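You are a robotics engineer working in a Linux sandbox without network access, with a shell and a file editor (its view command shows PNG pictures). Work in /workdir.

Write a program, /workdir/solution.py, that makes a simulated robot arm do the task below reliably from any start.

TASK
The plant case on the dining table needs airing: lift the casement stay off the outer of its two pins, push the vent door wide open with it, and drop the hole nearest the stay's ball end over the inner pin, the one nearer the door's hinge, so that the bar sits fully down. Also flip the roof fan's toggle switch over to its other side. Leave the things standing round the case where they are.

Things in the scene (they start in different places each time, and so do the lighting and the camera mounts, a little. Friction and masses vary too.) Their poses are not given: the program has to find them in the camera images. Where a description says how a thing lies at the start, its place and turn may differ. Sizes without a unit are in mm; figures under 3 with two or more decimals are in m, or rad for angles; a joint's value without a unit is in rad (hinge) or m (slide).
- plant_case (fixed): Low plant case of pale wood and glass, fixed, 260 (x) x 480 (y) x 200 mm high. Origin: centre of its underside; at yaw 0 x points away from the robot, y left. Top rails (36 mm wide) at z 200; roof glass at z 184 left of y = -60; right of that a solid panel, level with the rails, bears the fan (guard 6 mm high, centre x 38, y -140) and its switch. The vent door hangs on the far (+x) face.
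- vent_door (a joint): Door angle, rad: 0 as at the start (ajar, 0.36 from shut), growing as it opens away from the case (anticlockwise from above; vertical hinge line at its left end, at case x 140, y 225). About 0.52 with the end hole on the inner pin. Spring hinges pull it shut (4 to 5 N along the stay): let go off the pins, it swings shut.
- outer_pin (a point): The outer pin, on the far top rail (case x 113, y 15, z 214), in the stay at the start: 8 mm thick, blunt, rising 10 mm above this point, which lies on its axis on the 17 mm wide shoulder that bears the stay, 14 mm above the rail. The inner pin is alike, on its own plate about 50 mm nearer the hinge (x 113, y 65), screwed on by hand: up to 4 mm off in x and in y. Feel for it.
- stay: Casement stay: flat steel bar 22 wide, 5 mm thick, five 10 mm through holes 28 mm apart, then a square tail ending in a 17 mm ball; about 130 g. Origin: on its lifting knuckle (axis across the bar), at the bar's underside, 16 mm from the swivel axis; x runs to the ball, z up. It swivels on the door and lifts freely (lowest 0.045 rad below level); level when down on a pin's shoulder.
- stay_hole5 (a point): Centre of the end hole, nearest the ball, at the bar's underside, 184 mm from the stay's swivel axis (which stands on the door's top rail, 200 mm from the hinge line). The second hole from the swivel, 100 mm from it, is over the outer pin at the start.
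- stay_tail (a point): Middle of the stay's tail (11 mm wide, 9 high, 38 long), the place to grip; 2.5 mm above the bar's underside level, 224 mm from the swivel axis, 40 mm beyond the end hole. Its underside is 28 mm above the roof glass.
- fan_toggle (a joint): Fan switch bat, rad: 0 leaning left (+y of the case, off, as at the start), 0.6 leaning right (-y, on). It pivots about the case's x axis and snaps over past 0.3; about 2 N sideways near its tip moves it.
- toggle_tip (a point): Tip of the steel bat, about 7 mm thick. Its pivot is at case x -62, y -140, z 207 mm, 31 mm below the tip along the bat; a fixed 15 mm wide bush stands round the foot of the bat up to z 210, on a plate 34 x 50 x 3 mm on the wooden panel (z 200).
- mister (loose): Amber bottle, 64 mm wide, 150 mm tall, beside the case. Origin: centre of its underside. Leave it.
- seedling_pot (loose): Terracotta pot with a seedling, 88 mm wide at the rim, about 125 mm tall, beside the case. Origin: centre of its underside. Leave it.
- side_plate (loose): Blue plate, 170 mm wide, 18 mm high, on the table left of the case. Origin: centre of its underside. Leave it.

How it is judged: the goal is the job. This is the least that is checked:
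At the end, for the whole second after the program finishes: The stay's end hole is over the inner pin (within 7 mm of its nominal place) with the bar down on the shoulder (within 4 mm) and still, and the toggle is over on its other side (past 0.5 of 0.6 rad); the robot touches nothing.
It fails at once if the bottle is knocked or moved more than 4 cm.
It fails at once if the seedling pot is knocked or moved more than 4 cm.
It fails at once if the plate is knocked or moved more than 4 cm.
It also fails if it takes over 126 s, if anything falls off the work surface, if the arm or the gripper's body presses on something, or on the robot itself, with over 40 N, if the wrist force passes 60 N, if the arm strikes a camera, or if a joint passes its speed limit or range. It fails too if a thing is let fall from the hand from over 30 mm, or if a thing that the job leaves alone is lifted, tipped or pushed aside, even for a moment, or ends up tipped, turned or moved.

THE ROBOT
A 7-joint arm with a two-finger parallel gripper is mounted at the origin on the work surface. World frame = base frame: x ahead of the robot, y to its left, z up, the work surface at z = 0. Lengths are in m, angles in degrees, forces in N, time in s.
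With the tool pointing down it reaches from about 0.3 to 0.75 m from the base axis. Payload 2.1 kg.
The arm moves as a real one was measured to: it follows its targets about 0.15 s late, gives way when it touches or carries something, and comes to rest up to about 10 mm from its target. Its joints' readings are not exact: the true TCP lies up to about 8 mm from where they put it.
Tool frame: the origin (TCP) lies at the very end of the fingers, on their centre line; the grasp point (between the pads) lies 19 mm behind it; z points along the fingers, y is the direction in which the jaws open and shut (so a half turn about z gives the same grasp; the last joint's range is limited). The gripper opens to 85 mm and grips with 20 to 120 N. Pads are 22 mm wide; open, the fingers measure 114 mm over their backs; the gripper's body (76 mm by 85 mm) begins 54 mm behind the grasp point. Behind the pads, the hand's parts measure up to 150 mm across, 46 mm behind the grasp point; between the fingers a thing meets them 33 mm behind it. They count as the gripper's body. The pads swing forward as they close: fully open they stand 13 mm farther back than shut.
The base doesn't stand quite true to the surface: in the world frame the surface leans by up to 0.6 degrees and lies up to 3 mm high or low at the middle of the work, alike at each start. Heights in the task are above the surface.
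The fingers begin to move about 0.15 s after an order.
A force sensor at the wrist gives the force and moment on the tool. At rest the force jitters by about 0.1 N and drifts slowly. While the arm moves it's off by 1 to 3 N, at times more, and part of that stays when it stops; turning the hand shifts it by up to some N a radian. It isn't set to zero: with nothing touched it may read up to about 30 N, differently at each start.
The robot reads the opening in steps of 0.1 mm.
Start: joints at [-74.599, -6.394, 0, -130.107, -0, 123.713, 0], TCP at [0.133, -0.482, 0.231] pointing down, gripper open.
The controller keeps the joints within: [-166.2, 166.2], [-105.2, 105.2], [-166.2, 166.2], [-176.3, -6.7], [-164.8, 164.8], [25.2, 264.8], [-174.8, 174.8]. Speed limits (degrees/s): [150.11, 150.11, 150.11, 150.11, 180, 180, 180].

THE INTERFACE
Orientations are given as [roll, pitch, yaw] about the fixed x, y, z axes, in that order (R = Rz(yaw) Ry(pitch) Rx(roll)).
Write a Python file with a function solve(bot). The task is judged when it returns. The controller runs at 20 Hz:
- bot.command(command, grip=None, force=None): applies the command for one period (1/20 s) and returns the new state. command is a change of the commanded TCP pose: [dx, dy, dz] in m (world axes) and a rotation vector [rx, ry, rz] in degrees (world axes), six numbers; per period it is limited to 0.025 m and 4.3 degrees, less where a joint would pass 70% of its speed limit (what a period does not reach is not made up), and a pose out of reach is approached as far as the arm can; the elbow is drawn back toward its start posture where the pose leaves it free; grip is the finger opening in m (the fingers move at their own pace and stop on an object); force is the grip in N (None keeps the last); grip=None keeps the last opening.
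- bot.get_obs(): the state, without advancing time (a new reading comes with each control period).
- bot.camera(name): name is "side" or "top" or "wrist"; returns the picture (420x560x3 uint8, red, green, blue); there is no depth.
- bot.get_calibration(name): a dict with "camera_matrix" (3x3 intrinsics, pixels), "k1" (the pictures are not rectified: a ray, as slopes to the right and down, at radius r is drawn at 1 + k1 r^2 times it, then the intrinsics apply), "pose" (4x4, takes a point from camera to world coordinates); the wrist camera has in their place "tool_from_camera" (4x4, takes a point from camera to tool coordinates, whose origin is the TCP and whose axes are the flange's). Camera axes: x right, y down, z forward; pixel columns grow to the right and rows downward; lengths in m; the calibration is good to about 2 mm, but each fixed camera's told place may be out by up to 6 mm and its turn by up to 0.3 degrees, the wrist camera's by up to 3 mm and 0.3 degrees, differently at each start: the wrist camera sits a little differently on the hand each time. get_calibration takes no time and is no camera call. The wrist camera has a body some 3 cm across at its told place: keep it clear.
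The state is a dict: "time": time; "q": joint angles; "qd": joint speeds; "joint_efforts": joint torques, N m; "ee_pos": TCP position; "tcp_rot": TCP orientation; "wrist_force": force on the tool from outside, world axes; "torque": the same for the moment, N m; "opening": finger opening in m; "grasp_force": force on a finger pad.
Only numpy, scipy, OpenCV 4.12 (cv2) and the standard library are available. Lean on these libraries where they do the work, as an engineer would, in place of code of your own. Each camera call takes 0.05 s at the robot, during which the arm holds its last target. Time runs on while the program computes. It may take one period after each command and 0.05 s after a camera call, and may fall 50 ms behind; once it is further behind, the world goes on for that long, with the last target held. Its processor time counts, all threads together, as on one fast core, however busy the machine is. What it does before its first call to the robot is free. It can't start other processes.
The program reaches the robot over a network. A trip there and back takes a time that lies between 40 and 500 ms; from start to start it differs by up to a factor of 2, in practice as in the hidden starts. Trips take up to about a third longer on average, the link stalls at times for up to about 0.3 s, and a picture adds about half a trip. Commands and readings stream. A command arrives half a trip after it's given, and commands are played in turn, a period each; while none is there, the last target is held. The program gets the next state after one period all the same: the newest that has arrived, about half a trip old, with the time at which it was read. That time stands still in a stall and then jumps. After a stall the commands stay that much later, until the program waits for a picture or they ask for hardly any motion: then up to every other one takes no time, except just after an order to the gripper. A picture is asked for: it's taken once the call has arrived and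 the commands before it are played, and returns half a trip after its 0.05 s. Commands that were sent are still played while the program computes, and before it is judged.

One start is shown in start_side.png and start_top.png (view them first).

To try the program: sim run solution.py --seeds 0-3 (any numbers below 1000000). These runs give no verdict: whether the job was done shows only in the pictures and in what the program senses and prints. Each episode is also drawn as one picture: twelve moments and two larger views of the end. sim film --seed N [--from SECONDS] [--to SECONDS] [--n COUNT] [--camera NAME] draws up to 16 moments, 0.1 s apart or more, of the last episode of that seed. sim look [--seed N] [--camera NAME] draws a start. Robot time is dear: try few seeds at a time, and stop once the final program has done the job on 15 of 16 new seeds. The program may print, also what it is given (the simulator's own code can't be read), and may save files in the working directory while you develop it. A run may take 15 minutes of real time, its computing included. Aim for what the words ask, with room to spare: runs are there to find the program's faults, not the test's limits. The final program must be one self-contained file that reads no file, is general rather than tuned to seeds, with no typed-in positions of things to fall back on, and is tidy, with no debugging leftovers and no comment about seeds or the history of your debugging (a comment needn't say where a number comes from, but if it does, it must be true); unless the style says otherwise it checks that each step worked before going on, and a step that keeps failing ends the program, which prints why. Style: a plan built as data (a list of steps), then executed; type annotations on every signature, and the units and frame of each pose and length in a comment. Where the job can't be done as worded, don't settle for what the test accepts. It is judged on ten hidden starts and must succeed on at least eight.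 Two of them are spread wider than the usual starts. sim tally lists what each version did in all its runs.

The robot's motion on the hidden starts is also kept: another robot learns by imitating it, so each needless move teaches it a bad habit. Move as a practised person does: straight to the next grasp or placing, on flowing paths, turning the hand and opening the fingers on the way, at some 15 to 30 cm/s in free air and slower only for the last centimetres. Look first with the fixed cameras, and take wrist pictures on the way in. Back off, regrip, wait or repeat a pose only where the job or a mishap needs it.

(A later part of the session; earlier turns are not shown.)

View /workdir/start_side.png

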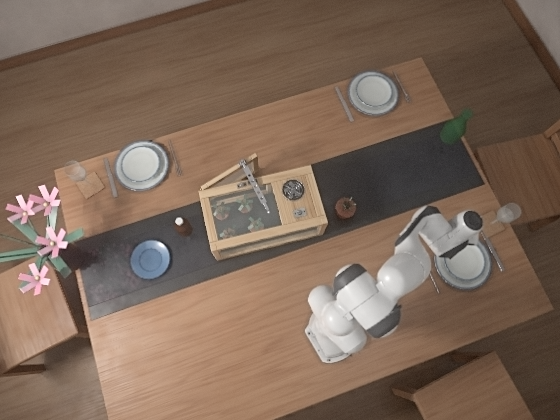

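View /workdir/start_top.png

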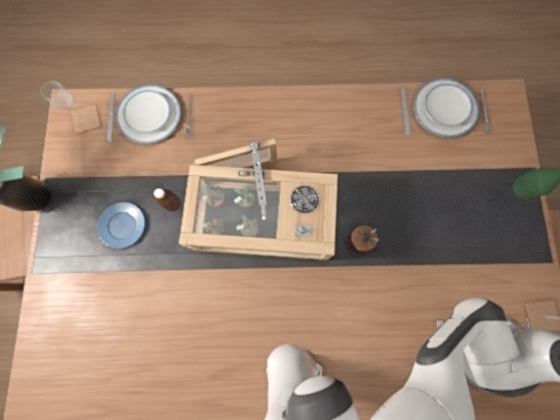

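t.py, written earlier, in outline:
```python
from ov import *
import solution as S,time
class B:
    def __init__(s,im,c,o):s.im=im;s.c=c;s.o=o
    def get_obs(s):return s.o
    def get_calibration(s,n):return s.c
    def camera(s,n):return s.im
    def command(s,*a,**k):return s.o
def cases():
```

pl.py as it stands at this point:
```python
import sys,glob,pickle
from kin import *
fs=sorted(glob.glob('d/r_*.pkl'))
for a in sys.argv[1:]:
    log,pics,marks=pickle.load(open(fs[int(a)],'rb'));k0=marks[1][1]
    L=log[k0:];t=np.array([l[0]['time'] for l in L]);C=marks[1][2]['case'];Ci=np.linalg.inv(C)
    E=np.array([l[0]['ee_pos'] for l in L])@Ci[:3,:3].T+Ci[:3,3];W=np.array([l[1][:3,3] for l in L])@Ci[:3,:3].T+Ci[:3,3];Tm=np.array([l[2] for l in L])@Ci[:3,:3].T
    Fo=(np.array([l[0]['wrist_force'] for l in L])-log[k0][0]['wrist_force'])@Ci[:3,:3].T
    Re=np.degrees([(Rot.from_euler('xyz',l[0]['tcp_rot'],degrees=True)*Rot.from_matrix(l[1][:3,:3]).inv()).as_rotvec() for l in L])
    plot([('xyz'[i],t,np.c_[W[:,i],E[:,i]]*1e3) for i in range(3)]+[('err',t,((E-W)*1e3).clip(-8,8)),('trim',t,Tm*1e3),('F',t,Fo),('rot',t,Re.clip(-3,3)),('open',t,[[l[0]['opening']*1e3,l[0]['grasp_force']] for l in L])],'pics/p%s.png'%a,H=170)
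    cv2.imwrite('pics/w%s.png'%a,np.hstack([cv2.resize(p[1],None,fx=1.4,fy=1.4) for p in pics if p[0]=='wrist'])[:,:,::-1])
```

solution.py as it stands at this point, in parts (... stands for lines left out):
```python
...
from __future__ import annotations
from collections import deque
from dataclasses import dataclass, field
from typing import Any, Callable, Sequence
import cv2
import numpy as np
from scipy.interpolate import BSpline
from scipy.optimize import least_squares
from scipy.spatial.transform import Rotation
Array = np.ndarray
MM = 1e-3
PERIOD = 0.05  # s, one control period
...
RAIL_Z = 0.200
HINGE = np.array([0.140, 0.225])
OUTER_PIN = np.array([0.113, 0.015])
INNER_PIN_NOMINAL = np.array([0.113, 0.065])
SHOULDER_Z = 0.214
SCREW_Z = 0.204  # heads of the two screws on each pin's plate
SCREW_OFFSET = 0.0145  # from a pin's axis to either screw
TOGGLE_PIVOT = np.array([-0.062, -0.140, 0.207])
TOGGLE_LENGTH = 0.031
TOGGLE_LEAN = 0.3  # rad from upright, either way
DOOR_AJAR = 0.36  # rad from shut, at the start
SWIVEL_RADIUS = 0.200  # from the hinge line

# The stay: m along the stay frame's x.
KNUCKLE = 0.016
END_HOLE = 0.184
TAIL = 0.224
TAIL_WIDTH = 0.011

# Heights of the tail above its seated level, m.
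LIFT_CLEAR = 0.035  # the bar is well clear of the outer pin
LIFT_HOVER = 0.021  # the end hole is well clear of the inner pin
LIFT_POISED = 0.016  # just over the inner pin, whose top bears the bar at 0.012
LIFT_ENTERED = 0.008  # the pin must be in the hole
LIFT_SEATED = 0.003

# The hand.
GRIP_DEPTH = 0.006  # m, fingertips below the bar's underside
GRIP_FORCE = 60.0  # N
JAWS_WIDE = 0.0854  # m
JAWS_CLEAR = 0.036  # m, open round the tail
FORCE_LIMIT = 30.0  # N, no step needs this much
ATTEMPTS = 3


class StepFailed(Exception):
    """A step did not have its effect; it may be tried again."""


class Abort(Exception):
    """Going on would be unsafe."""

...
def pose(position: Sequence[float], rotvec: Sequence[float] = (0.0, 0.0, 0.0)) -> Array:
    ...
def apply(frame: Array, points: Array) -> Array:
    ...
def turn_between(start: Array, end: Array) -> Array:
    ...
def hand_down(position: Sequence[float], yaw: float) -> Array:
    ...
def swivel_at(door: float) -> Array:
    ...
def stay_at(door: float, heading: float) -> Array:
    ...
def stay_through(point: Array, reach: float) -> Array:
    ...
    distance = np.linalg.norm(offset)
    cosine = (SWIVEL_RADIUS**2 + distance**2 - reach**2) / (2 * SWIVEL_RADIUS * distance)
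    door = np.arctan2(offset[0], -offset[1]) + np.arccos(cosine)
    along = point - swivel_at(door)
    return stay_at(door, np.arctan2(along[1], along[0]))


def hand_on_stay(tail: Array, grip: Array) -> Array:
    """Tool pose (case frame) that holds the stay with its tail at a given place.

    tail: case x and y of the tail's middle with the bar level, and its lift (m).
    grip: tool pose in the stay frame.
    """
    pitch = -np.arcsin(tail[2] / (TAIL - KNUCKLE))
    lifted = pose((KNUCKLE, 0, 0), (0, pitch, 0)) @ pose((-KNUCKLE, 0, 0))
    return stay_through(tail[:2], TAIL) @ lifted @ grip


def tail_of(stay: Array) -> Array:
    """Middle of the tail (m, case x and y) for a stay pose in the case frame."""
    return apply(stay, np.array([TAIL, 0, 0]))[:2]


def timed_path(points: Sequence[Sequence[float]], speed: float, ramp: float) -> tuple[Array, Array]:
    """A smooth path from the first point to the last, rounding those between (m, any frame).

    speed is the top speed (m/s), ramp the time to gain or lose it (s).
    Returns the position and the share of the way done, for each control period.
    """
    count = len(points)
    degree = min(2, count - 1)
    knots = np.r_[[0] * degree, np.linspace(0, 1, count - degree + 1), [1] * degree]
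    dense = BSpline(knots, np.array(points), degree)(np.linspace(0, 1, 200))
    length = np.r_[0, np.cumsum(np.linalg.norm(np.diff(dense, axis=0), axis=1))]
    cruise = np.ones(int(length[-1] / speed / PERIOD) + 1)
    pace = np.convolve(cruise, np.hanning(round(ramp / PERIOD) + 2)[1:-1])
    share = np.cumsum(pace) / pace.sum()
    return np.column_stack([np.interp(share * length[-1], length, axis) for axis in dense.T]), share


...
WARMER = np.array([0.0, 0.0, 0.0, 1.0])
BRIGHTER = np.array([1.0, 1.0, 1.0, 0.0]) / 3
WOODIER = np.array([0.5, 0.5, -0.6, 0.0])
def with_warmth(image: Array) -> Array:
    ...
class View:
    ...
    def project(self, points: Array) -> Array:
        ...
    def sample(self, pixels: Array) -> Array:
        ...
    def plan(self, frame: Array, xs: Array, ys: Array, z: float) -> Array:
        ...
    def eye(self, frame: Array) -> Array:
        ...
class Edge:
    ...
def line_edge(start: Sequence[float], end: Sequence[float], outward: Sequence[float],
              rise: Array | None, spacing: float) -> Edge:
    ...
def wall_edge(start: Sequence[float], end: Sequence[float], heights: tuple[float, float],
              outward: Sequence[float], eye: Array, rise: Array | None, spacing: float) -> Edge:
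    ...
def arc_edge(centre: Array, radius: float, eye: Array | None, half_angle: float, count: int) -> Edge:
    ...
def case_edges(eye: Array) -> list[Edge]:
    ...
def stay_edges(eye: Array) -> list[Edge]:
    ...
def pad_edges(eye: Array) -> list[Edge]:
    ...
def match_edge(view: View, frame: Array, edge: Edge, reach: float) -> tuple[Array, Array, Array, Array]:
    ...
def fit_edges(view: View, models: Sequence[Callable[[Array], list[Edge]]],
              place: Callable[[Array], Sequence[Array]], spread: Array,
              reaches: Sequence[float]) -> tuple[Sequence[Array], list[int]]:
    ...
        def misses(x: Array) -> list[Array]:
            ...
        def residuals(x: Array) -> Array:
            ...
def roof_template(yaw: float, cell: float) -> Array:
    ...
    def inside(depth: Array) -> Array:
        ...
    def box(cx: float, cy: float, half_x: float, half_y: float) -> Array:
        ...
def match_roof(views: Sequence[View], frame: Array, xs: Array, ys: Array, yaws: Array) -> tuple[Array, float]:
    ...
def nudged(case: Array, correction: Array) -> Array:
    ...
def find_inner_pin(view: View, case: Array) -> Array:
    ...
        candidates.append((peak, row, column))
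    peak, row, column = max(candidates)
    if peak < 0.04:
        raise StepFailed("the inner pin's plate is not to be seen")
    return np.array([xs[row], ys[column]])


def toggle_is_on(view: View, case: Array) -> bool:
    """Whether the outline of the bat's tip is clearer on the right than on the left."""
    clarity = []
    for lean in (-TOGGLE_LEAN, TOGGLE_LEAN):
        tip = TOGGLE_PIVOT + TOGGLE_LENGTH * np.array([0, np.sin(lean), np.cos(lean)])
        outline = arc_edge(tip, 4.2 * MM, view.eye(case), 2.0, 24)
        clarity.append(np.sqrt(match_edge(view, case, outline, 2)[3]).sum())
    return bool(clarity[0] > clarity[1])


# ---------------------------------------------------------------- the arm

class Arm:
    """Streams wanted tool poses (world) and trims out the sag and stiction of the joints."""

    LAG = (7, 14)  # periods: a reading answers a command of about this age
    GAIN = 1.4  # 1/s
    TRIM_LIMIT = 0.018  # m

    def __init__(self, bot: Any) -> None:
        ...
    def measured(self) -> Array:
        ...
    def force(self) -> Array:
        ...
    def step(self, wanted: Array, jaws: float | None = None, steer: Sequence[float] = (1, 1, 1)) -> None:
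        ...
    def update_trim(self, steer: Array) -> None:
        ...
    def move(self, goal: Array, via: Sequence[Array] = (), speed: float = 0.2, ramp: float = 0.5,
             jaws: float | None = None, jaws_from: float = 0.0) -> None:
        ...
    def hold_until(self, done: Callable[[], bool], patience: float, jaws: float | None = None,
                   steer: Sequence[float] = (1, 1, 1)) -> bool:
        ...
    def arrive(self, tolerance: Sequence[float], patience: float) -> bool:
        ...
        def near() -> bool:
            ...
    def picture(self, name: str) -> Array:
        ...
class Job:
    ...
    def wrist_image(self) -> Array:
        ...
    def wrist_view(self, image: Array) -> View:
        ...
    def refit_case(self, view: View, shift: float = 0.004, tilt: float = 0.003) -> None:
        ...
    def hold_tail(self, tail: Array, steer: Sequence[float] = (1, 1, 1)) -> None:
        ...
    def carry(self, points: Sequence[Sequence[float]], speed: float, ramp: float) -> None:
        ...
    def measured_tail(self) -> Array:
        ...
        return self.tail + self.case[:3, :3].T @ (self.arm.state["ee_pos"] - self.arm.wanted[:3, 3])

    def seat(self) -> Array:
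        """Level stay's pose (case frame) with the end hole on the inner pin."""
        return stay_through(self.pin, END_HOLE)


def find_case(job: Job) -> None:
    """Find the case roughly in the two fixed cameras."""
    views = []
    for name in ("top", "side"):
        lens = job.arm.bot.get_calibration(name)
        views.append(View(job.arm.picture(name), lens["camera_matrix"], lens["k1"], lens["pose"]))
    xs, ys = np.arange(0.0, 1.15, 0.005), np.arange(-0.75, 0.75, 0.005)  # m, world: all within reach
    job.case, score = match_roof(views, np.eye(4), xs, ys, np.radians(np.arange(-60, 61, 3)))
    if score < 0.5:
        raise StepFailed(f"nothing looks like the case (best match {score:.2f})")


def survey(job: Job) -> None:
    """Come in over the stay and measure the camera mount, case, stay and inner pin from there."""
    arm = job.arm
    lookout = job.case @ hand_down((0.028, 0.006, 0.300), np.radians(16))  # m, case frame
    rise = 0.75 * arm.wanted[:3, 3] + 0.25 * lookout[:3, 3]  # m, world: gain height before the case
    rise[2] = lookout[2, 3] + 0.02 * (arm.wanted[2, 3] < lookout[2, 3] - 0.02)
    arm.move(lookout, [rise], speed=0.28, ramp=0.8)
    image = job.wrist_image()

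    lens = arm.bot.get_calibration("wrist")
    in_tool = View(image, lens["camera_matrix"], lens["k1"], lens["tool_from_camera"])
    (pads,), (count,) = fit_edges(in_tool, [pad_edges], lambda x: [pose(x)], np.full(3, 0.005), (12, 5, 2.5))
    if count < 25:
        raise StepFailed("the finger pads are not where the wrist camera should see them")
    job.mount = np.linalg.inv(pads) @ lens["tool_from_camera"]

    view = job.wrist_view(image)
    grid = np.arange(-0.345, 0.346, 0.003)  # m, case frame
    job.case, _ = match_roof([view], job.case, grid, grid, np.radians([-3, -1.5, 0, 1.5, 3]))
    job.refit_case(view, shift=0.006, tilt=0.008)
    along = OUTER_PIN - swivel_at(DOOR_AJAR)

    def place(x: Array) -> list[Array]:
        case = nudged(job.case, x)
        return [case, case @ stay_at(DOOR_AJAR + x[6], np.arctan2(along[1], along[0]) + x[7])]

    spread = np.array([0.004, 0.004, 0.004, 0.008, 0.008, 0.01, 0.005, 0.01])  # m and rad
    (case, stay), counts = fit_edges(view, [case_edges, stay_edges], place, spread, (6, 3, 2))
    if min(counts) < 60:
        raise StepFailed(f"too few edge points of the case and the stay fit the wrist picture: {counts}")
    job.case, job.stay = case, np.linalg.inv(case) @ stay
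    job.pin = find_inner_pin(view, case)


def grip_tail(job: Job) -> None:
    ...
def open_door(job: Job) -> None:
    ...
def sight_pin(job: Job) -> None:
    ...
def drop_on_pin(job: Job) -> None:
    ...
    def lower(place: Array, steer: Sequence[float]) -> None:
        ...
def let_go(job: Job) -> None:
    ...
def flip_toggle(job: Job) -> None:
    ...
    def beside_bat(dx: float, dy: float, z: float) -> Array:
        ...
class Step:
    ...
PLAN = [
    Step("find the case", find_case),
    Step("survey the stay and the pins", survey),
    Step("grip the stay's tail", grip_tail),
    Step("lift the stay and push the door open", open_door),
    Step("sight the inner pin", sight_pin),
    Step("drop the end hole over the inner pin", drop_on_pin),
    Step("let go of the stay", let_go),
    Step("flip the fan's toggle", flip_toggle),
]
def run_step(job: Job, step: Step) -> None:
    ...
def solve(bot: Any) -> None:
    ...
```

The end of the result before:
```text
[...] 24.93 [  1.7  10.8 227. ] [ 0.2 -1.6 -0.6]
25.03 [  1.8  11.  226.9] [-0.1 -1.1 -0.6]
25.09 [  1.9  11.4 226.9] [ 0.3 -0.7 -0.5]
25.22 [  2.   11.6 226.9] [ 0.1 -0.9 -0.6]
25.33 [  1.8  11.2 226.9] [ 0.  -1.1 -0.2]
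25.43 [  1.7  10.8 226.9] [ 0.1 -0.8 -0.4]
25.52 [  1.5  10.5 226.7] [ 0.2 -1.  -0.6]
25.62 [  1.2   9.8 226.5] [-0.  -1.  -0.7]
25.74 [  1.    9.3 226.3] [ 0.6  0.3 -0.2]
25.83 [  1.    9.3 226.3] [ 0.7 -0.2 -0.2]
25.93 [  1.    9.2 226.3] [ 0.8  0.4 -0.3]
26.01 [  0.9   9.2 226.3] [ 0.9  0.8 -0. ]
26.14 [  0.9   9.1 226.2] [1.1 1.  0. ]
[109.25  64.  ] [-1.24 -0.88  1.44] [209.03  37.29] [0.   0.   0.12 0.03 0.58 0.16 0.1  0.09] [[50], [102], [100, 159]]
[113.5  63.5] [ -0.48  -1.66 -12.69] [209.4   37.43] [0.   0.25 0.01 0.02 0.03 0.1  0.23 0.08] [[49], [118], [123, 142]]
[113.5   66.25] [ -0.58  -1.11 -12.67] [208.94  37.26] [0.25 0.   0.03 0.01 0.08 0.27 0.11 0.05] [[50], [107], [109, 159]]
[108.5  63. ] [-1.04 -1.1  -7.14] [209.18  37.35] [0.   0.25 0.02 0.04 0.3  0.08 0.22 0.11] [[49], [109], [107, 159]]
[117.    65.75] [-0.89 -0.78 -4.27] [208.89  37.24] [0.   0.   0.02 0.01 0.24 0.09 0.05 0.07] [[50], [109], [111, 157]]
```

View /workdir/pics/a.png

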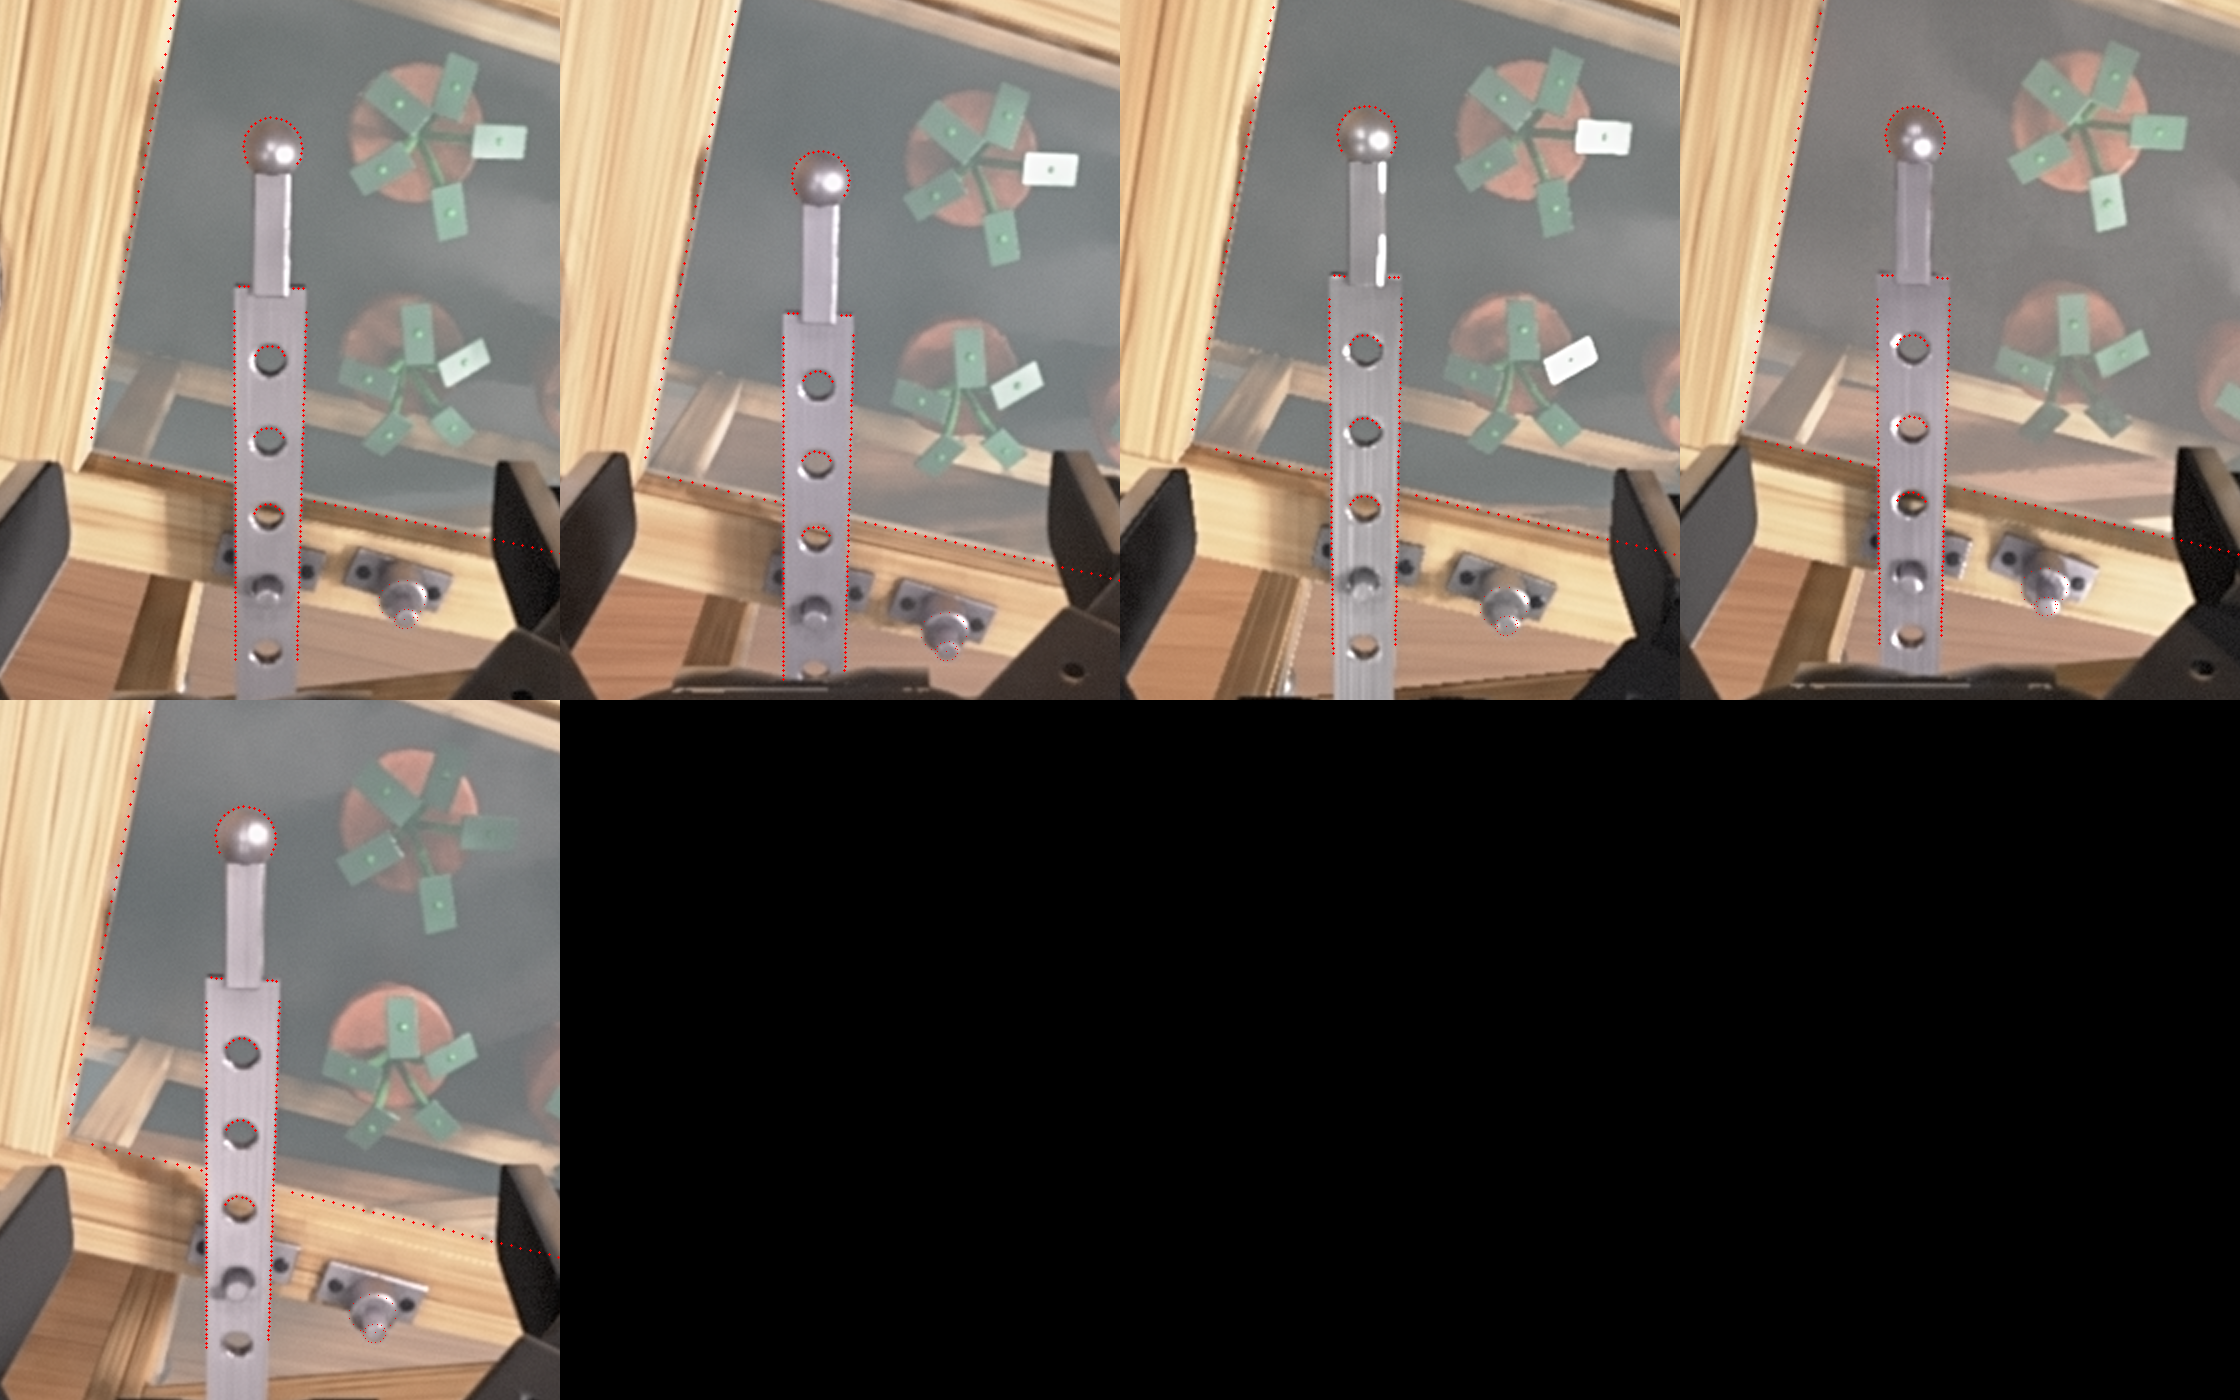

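```bash
cd /workdir; python3 - <<'E'
s=open('/workdir/solution.py').read()
def rep(a,b,n=1):
    global s
    assert s.count(a)>=1,a
    s=s.replace(a,b)
def between(a,b,new):
    global s
    i=s.index(a);j=s.index(b,i) if b else len(s);s=s[:i]+new+s[j:]
between('def hand_on_stay','def timed_path','')
rep('KNUCKLE = 0.016\n','')
between('LIFT_CLEAR =','class StepFailed','''LIFT_CLEAR = 0.037  # the bar is well clear of the outer pin
LIFT_HOVER = 0.021  # the bar is well clear of the inner pin
LIFT_ON_PIN = 0.012  # the bar lies on the inner pin's top
LIFT_ENTERED = 0.008  # the pin must be in the hole
LIFT_SEATED = 0.003  # the bar is on the shoulder, as near as the readings tell

# The hand.
GRIP_DEPTH = 0.006  # m, fingertips below the bar's underside
GRIP_FORCE = 35.0  # N: holds the door, yet lets the tail pivot between the pads as it lifts
JAWS_WIDE = 0.0854  # m
JAWS_CLEAR = 0.044  # m, open round the tail
FORCE_LIMIT = 30.0  # N, no step needs this much
ATTEMPTS = 3


''')
between('def toggle_is_on','# ------','''def toggle_is_on(view: View, case: Array) -> bool:
    """Whether the bat's shiny tip shows at the right-hand place, and plain plate at the left."""
    across = np.linspace(-3.5, 3.5, 15) * MM
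    disc = np.hypot(across[:, None], across) <= across[-1]
    texture = []
    for lean in (-TOGGLE_LEAN, TOGGLE_LEAN):
        x, y, z = TOGGLE_PIVOT + TOGGLE_LENGTH * np.array([0, np.sin(lean), np.cos(lean)])  # m, case frame
        patch = view.plan(case, x + across, y + across, z)
        texture.append(np.hypot(*np.gradient(patch @ BRIGHTER))[disc].mean())
    return bool(texture[0] > texture[1])


''')
between('class Arm:','def find_case','''ALL_AXES = np.eye(3)
NO_AXES = np.zeros((3, 3))


class Arm:
    """Streams wanted tool poses (world) and trims out the sag and stiction of the joints.

    `steer` arguments are projections on the world directions in which the trim may adapt.
    """

    LAG = (7, 14)  # periods: a reading answers a command of about this age
    GAIN = 1.4  # 1/s
    TRIM_LIMIT = 0.025  # m

    def __init__(self, bot: Any) -> None:
        self.bot = bot
        self.state: dict[str, Any] = bot.get_obs()
        self.wanted = self.measured()  # world pose
        self.commanded = self.measured()  # world pose: the wanted one plus the trim
        self.trim = np.zeros(3)  # m, world
        self.recent = deque([self.wanted[:3, 3]] * self.LAG[1], maxlen=self.LAG[1])  # m, world
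        self.force_zero = np.array(self.state["wrist_force"])  # N, world

    def measured(self) -> Array:
        """The tool's pose in the world, by the newest reading."""
        turn = Rotation.from_euler("xyz", self.state["tcp_rot"], degrees=True)
        return pose(self.state["ee_pos"], turn.as_rotvec())

    def force(self) -> Array:
        """Outside force on the tool (N, world)."""
        return self.state["wrist_force"] - self.force_zero

    def step(self, wanted: Array, jaws: float | None = None, steer: Array = ALL_AXES) -> None:
        """One period toward a world pose, with the jaws sent to `jaws` (m) if given."""
        shift = wanted[:3, 3] + self.trim - self.commanded[:3, 3]
        turn = turn_between(self.commanded, wanted)
        last_time = self.state["time"]
        self.state = self.bot.command(np.r_[shift, np.degrees(turn)], grip=jaws, force=GRIP_FORCE)
        self.wanted, self.commanded = wanted, pose(self.trim) @ wanted
        self.recent.append(wanted[:3, 3])
        if self.state["time"] > last_time:
            self.update_trim(steer)
        if np.linalg.norm(self.force()) > FORCE_LIMIT:
            raise Abort(f"unexpected force of {np.linalg.norm(self.force()):.0f} N on the hand")

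    def update_trim(self, steer: Array) -> None:
        """Integrate the distance to the stretch of path where the lagging hand should be."""
        path = np.array(self.recent)[:self.LAG[1] - self.LAG[0] + 1]
        errors = np.linspace(path[:-1], path[1:], 8).reshape(-1, 3) - self.state["ee_pos"]
        error = (steer @ errors[np.linalg.norm(errors, axis=1).argmin()]).clip(-0.005, 0.005)
        speed = np.linalg.norm(path[-1] - path[0]) / (PERIOD * (len(path) - 1))  # m/s
        gain = self.GAIN / (1 + (speed / 0.1) ** 2)
        self.trim = (self.trim + gain * PERIOD * error).clip(-self.TRIM_LIMIT, self.TRIM_LIMIT)

    def restart_from(self, position: Array) -> None:
        """Count a position (m, world) as the wanted one, leaving the commanded pose as it is."""
        self.trim = self.commanded[:3, 3] - position
        self.wanted = pose(-self.trim) @ self.commanded
        self.recent.extend([self.wanted[:3, 3]] * self.LAG[1])

    def move(self, goal: Array, via: Sequence[Array], speed: float, ramp: float,
             jaws: float | None = None, clear_at: float = 0.0, steer: Array = ALL_AXES) -> None:
        """Flow to a world pose, rounding the `via` points (m, world); speed in m/s, ramp in s.

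        The hand turns, and the jaws go to `jaws` (m), once the share `clear_at` of the way is done.
        """
        start, turn = self.wanted, turn_between(self.wanted, goal)
        for position, share in zip(*timed_path([start[:3, 3], *via, goal[:3, 3]], speed, ramp)):
            wanted = pose((0, 0, 0), turn * max(0, share - clear_at) / (1 - clear_at)) @ start
            wanted[:3, 3] = position
            self.step(wanted, jaws if share >= clear_at else None, steer)

    def hold_until(self, done: Callable[[], bool], patience: float, jaws: float | None = None,
                   steer: Array = ALL_AXES) -> bool:
        """Keep the wanted pose until done(), for at most `patience` s."""
        for _ in range(round(patience / PERIOD)):
            if done():
                return True
            self.step(self.wanted, jaws, steer)
        return done()

    def miss(self) -> Array:
        """The hand's place relative to the wanted pose (m, tool frame)."""
        return apply(np.linalg.inv(self.wanted), self.state["ee_pos"])

    def picture(self, name: str) -> Array:
        """A four-channel picture, taken once the commands sent so far have been played."""
        image = with_warmth(self.bot.camera(name))
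        self.state = self.bot.get_obs()
        self.recent.extend([self.wanted[:3, 3]] * self.LAG[1])
        return image


# ---------------------------------------------------------------- the job

@dataclass
class Job:
    """The arm and what has been learnt about the scene."""

    arm: Arm
    mount: Array  # wrist camera's pose in the tool frame
    case: Array = field(init=False)  # case pose in the world
    stay: Array = field(init=False)  # stay pose in the case frame, as found
    seat: Array = field(init=False)  # stay pose in the case frame, end hole down on the inner pin
    grip: Array = field(init=False)  # tool pose in the stay frame

    def wrist_image(self, settle: float = 0.15, jaws: float | None = None) -> Array:
        """A wrist picture after `settle` s for the hand, and the jaws (m), to come to rest."""
        for _ in range(round(settle / PERIOD)):
            self.arm.step(self.arm.wanted, jaws, NO_AXES)
        return self.arm.picture("wrist")

    def wrist_view(self, image: Array) -> View:
        """The wrist picture just taken, placed in the world, with the hand masked out."""
        lens = self.arm.bot.get_calibration("wrist")
        view = View(image, lens["camera_matrix"], lens["k1"], self.mount)
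        pad = self.arm.state["opening"] / MM / 2
        outline = np.array([(-13, pad - 1, -6), (13, pad - 1, -6), (-13, pad + 14, -6), (13, pad - 1, -45),
                            (-18, pad + 42, -55), (-18, 85, -100), (13, pad - 18, -100)])  # mm, tool frame
        hidden = np.zeros(image.shape[:2], np.uint8)
        for side in (1, -1):
            corners = view.project(outline * [1, side, 1] * MM).astype(np.int32)
            cv2.fillConvexPoly(hidden, cv2.convexHull(corners), 1)
        hidden[round(view.project(np.array([0.055, 0, 0]))[1]):] = 1  # the palm
        masked = np.where(hidden[..., None] > 0, np.float32(np.nan), image)
        return View(masked, view.matrix, view.k1, self.arm.measured() @ self.mount)

    def refit_case(self, view: View, shift: float = 0.004, tilt: float = 0.003) -> None:
        """Correct the case's pose, which may be off by about `shift` (m) and `tilt` (rad)."""
        spread = np.array([shift, shift, shift, tilt, tilt, 0.015])
        (case,), (count,) = fit_edges(view, [case_edges], lambda x: [nudged(self.case, x)], spread, (16, 6, 3, 2))
        if count < 25:
            raise StepFailed(f"only {count} points of the case's edges fit the wrist picture")
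        self.case = case

    def by_seat(self, ahead: float, left: float, lift: float) -> Array:
        """World pose of the hand with the tail ahead (toward the door), left and above its seat (m)."""
        return self.case @ self.seat @ pose((-ahead, -left, lift)) @ self.grip

    def off_seat(self, position: Array) -> Array:
        """How far (m) a hand position (m, world) is ahead, left and above that of the seated stay."""
        return apply(np.linalg.inv(self.by_seat(0, 0, 0)), position) * [1, -1, -1]

    def holds_tail(self) -> bool:
        """Whether the jaws press on something as wide as the tail."""
        return abs(self.arm.state["opening"] - TAIL_WIDTH) < 0.002 and self.arm.state["grasp_force"] > 10


''')
rep('arm.move(lookout, [rise], speed=0.28, ramp=0.8)','arm.move(lookout, [rise], speed=0.28, ramp=0.8, jaws=JAWS_WIDE)')
between('    job.pin = find_inner_pin',None,'''    job.seat = stay_through(find_inner_pin(view, case), END_HOLE)


def grip_tail(job: Job) -> None:
    """Come down astride the stay's tail and close on it."""
    arm, stay = job.arm, job.case @ job.stay
    goal = stay @ hand_down((TAIL, 0, -GRIP_DEPTH), np.pi)  # the camera is on the ball's side
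    arm.move(goal, [goal[:3, 3] + [0, 0, 0.05]], speed=0.12, ramp=0.8, jaws=JAWS_CLEAR)
    if not arm.hold_until(lambda: (abs(arm.miss()) < [0.004, 0.002, 0.003]).all(), 3.0):
        raise StepFailed("the hand does not come to the tail")
    if not arm.hold_until(job.holds_tail, 2.0, jaws=0.0, steer=NO_AXES):
        opening = arm.state["opening"]
        arm.hold_until(lambda: arm.state["opening"] > JAWS_CLEAR - 0.005, 2.0, JAWS_CLEAR, NO_AXES)
        raise StepFailed(f"the jaws closed to {opening / MM:.1f} mm, so not on the tail")
    along, _, height = apply(np.linalg.inv(stay), arm.state["ee_pos"])  # m, stay frame
    job.grip = hand_down((along, 0, height), np.pi)  # the jaws centre the tail


def open_door(job: Job) -> None:
    """Lift the stay off the outer pin and push the door open, to just short of the inner pin.

    The door's spring holds the untrimmed hand about a centimetre short of its goal.
    """
    arm = job.arm
    arm.restart_from(arm.commanded[:3, 3])
    goal = job.by_seat(-0.004, 0, LIFT_HOVER) @ pose((0, 0, 0), (0, 0, 0.04))  # rad: the bar's heading there
    up = job.case[:3, 2]
    top = (job.case @ job.stay @ job.grip)[:3, 3] + LIFT_CLEAR * up  # m, world
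    top[:2] = arm.wanted[:2, 3]
    arm.move(goal, [top - 0.012 * up, top, 0.7 * top + 0.3 * goal[:3, 3] + 0.005 * up],
             speed=0.12, ramp=0.7, clear_at=0.25, steer=NO_AXES)
    if not job.holds_tail():
        raise Abort("the stay slipped out of the jaws")


def sight_pin(job: Job) -> None:
    """Measure the case again from here, so that only the last centimetre is left to the joints."""
    job.refit_case(job.wrist_view(job.wrist_image()))
    job.arm.restart_from(job.arm.state["ee_pos"])


def feel_for_pin(job: Job) -> None:
    """Land the bar on the pin just before the end hole and slide it on until the hole drops over.

    The hand goes on the way it came, so the joints' friction stays as it was at the sighting.
    If the hole passes the pin by, the bar slides back and forth in lanes farther to either side.
    """
    arm = job.arm
    press = 0.0045  # m: how far the wanted height leads the measured one, which sets the force
    slide = 0.006 * PERIOD  # m per period
    overrun = 0.004  # m past the seat, where a lane ends
    lanes = (0.0, 0.0013, -0.0013, 0.0028, -0.0028, 0.0043, -0.0043)  # m to the left of the seat
    sideways = np.outer(*[job.by_seat(0, 0, 0)[:3, 1]] * 2)

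    ahead = max(-0.006, job.off_seat(arm.state["ee_pos"])[0] + 0.001)
    left, lift = 0.0, LIFT_ON_PIN
    arm.move(job.by_seat(ahead, left, lift), [], speed=0.02, ramp=0.25, steer=sideways)
    for index, lane in enumerate(lanes):
        direction = (-1) ** index
        for _ in range(round(0.035 / slide)):
            felt = job.off_seat(arm.state["ee_pos"])
            if felt[2] < LIFT_ENTERED:
                return
            if direction * felt[0] > overrun:
                break
            ahead += direction * slide
            left += np.clip(lane - left, -slide, slide)
            lift = np.clip(min(felt[2], LIFT_ON_PIN + 0.002) - press, lift - 2 * slide, lift)
            arm.step(job.by_seat(ahead, left, lift), steer=sideways)
    arm.restart_from(arm.commanded[:3, 3])
    arm.move(job.by_seat(-0.015, 0, LIFT_HOVER), [job.by_seat(ahead, left, LIFT_HOVER)[:3, 3]],
             speed=0.04, ramp=0.3, steer=NO_AXES)
    raise StepFailed("the end hole does not find the inner pin")


def seat_bar(job: Job) -> None:
    """Press the bar down on the shoulder, handing the door's push over to the pin on the way."""
    arm = job.arm
    ahead, left, _ = job.off_seat(arm.state["ee_pos"])
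    arm.restart_from(arm.commanded[:3, 3] - [0, 0, arm.trim[2]])
    arm.move(job.by_seat(ahead, left, -0.006), [], speed=0.03, ramp=0.25, steer=NO_AXES)
    lifts: deque[tuple[float, float]] = deque(maxlen=4)  # s, m

    def down() -> bool:
        lifts.append((arm.state["time"], job.off_seat(arm.state["ee_pos"])[2]))
        (then, before), (now, lift) = lifts[0], lifts[-1]
        return now - then > 0.1 and before - lift < 0.3 * MM and lift < LIFT_SEATED

    if not arm.hold_until(down, 2.0, steer=NO_AXES):
        raise StepFailed(f"the bar sticks {lifts[-1][1] / MM:.1f} mm above the shoulder")


def let_go(job: Job) -> None:
    """Open the jaws and see that the pin now holds the stay."""
    view = job.wrist_view(job.wrist_image(settle=0.4, jaws=JAWS_CLEAR))
    if job.arm.state["opening"] < 2 * TAIL_WIDTH:
        raise StepFailed("the jaws do not open")
    seat = job.case @ job.seat
    (stay,), (count,) = fit_edges(view, [stay_edges], lambda x: [seat @ pose(x)], np.full(3, 0.002), (8, 4, 2))
    if count < 20 or np.linalg.norm(stay[:3, 3] - seat[:3, 3]) > 0.008:
        raise StepFailed("the stay is not to be seen on the inner pin")


def flip_toggle(job: Job) -> None:
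    """Sweep the bat to the right with the back of the closed fingers, rise, and look at it."""
    arm = job.arm
    height = 0.227  # m, case frame: fingertips below the bat's tip and well above its bush

    def by_bat(dx: float, dy: float, z: float) -> Array:
        """Tool pose (world) dx and dy from the bat's pivot, at height z (m, case frame)."""
        return job.case @ hand_down((TOGGLE_PIVOT[0] + dx, TOGGLE_PIVOT[1] + dy, z), 0.0)

    clear = np.r_[arm.wanted[:2, 3], by_bat(0, 0, 0.280)[2, 3]]  # m, world: straight up from here
    arm.move(by_bat(0, 0.034, height), [clear, by_bat(0.01, 0.085, 0.265)[:3, 3], by_bat(0, 0.06, height)[:3, 3]],
             speed=0.22, ramp=0.6, jaws=0.0, clear_at=0.3)
    arm.move(by_bat(0, 0.005, height), [], speed=0.06, ramp=0.25)
    arm.hold_until(lambda: arm.miss()[1] > -0.010, 1.5)
    arm.move(by_bat(0.012, 0.012, 0.285), [by_bat(0, 0.015, 0.245)[:3, 3]], speed=0.15, ramp=0.4)
    view = job.wrist_view(job.wrist_image())
    job.refit_case(view)
    if not toggle_is_on(view, job.case):
        raise StepFailed("the bat still leans to the left")


@dataclass(frozen=True)
class Step:
    """One entry of the plan. Its action checks its own effect and raises StepFailed without it."""

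    name: str
    action: Callable[[Job], None]
    go_back: int = 0  # after a failure, take up the plan this many steps earlier


PLAN = [
    Step("find the case", find_case),
    Step("survey the stay and the pins", survey),
    Step("grip the stay's tail", grip_tail, go_back=1),
    Step("lift the stay and push the door open", open_door),
    Step("sight the inner pin", sight_pin),
    Step("feel for the inner pin", feel_for_pin, go_back=1),
    Step("seat the bar", seat_bar),
    Step("let go of the stay", let_go),
    Step("flip the fan's toggle", flip_toggle),
]


def solve(bot: Any) -> None:
    """Carry out the plan; stop, and say why, if a step keeps failing or going on is unsafe."""
    job = Job(Arm(bot), bot.get_calibration("wrist")["tool_from_camera"])
    failures = [0] * len(PLAN)
    index = 0
    while index < len(PLAN):
        step = PLAN[index]
        try:
            step.action(job)
            index += 1
        except (StepFailed, Abort) as reason:
            failures[index] += 1
            if isinstance(reason, Abort) or failures[index] == ATTEMPTS:
                print(f"Stopped at '{step.name}': {reason}")
                return
            print(f"Trying '{step.name}' again: {reason}")
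            index -= step.go_back
    print("The stay is on the inner pin and the fan is switched on.")
''')
open('/workdir/solution.py','w').write(s)
E
cat > wrap.txt <<'E'

import pickle, time, sys
_solve=solve; _fe=fit_edges; CN=[]
def fit_edges(*a):
    r=_fe(*a); CN.append(r[1]); return r
class Spy:
    def __init__(s,b): s.b=b; s.log=[]; s.pics=[]; s.marks=[]; s.job=None
    def get_obs(s): return s.b.get_obs()
    def get_calibration(s,n): return s.b.get_calibration(n)
    def camera(s,n):
        im=s.b.camera(n); s.pics.append((n,im,s.b.get_calibration(n),s.b.get_obs(),len(s.log))); return im
    def command(s,c,grip=None,force=None):
        o=s.b.command(c,grip=grip,force=force); a=s.job.arm
        s.log.append((o,a.wanted.copy(),a.trim.copy(),None,np.array(c))); return o
def _w(step):
  def act(job):
    s=job.arm.bot; s.job=job; CN.clear()
    try: step.action(job)
    finally:
        s.marks.append((step.name,len(s.log),{k:np.copy(v) for k,v in vars(job).items() if k!='arm'}));n=step.action.__name__
        x=[]
        if n in('sight_pin','feel_for_pin','seat_bar','let_go'): x=['off',(job.off_seat(job.arm.state['ee_pos'])*1e3).round(1)]
        if n=='grip_tail' and hasattr(job,'grip'): x=['grip',(job.grip[:3,3]*1e3).round(1)]
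        if n=='survey' and hasattr(job,'seat'): x=[job.case[:3,3].round(3),np.degrees(Rotation.from_matrix(job.case[:3,:3]).as_euler('xyz')).round(1),'pin',(apply(job.seat,np.array([END_HOLE,0,0]))[:2]*1e3).round(1)]
        if n not in('find_case','open_door'): print('%5.2f'%job.arm.state['time'],n,'F',job.arm.force().round(1),*x,CN or '')
  return Step(step.name,act,step.go_back)
PLAN=[_w(p) for p in PLAN]
def solve(bot):
    s=Spy(bot)
    try: _solve(s)
    finally: pickle.dump((s.log,s.pics,s.marks),open('d/r_%d.pkl'%(time.time()*1000),'wb'))
E
cat > t2.py <<'E'
from t import *
for f in sorted(glob.glob('d/h_*.pkl')):
    D,F,c,shots,log=pickle.load(open(f,'rb'));b=B(shots[1][0],c,shots[1][1]);j=Job(Arm(b),np.eye(4));j.arm.move=lambda *a,**k:0;j.case=F;survey(j)
    b.im,b.o=shots[5];v=j.wrist_view(j.wrist_image());j.refit_case(v);print(toggle_is_on(v,j.case))
log,pics,marks=pickle.load(open(fs[1],'rb'));m=marks[-1][2];n,im,c,o,_=pics[-1]
print(toggle_is_on(View(with_warmth(im),c['camera_matrix'],c['k1'],tool(o)@m['mount']),m['case']))
E
python3 t2.py && cat solution.py wrap.txt > dev.py && sim run dev.py --seeds 5-7 && python3 pl.py 2 3 4
```

```text
False
False
False
True
seed 5: ran (19.6 s, 0.05 s of it while the program computed)
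  peaks (forces smoothed over 0.04 s; joint_speed as a share of its limit): {'wrist_N': 10.04, 'joint_speed': 0.25}
  printed:
     4.59 survey F [-0.4 -1.2  0. ] [ 0.563 -0.017  0.008] [-1.  -1.1 -7.1] pin [108.5  63.2] [[49], [110], [108, 161]]
     7.00 grip_tail F [-1.9 -1.2  2.9] grip [225.9   0.   -6.5] 
     9.37 sight_pin F [-6.1 -1.1  2. ] off [-12.5  -2.   21.9] [[70]]
    12.17 feel_for_pin F [-7.8 -0.5  1.4] off [-0.4  0.4  7.9] 
    13.16 seat_bar F [-4.7 -0.3  6.6] off [-1.6  0.   1.1] 
    13.98 let_go F [-0.3 -0.9  0.2] off [-4.6 -1.5 -6.6] [[25]]
    18.18 flip_toggle F [-0.6 -0.7 -0.1] [[57]]
    The stay is on the inner pin and the fan is switched on.
seed 6: ran (21.68 s, 0.06 s of it while the program computed)
  peaks (forces smoothed over 0.04 s; joint_speed as a share of its limit): {'wrist_N': 10.4, 'joint_speed': 0.21}
  printed:
     4.43 survey F [-1.8 -0.5  0. ] [ 0.527 -0.084  0.007] [-0.9 -0.8 -4.3] pin [117.   65.7] [[50], [109], [107, 158]]
     6.92 grip_tail F [-2.5 -0.6  2.7] grip [226.5   0.   -5.3] 
     9.46 sight_pin F [-7.2 -1.7  2. ] off [-11.5  -2.   22. ] [[72]]
    12.91 feel_for_pin F [-10.4  -1.    2.2] off [0.5 0.7 7.8] 
    13.97 seat_bar F [-7.6 -0.7  7. ] off [-0.   0.5  1. ] 
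    14.93 let_go F [-1.6 -0.5  0.2] off [-3.8  1.1 -6.8] [[18]]
    Trying 'let go of the stay' again: the stay is not to be seen on the inner pin
    15.78 let_go F [-1.6 -0.4  0.1] off [-3.7  1.  -6.8] [[22]]
    20.15 flip_toggle F [-1.4 -0.   0.2] [[51]]
    The stay is on the inner pin and the fan is switched on.
seed 7: ran (21.98 s, 0.09 s of it while the program computed)
  peaks (forces smoothed over 0.04 s; joint_speed as a share of its limit): {'wrist_N': 11.47, 'joint_speed': 0.26}
  printed:
     4.93 survey F [-1.3  0.2  0.1] [0.567 0.012 0.008] [-0.9 -1.3 -8.5] pin [110.7  67.2] [[50], [95], [92, 152]]
     7.63 grip_tail F [-1.8  0.7 -0.1] grip [226.1   0.   -6.1] 
    10.22 sight_pin F [-6.4  0.   1.7] off [-12.   -2.6  22.5] [[69]]
    13.95 feel_for_pin F [-10.2   0.7   1.8] off [1.  0.3 7.8] 
    15.05 seat_bar F [-7.9  0.8  5.7] off [ 0.8 -0.2  1.3] 
    16.09 let_go F [-0.9  0.4  0.1] off [-3.1 -2.1 -6.8] [[34]]
    20.52 flip_toggle F [-0.8  0.5 -0.2] [[52]]
    The stay is on the inner pin and the fan is switched on.
seed 5 drawn, picture: /workdir/pics/film_10_5.png
seed 6 drawn, picture: /workdir/pics/film_10_6.png
seed 7 drawn, picture: /workdir/pics/film_10_7.png
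3 run
```

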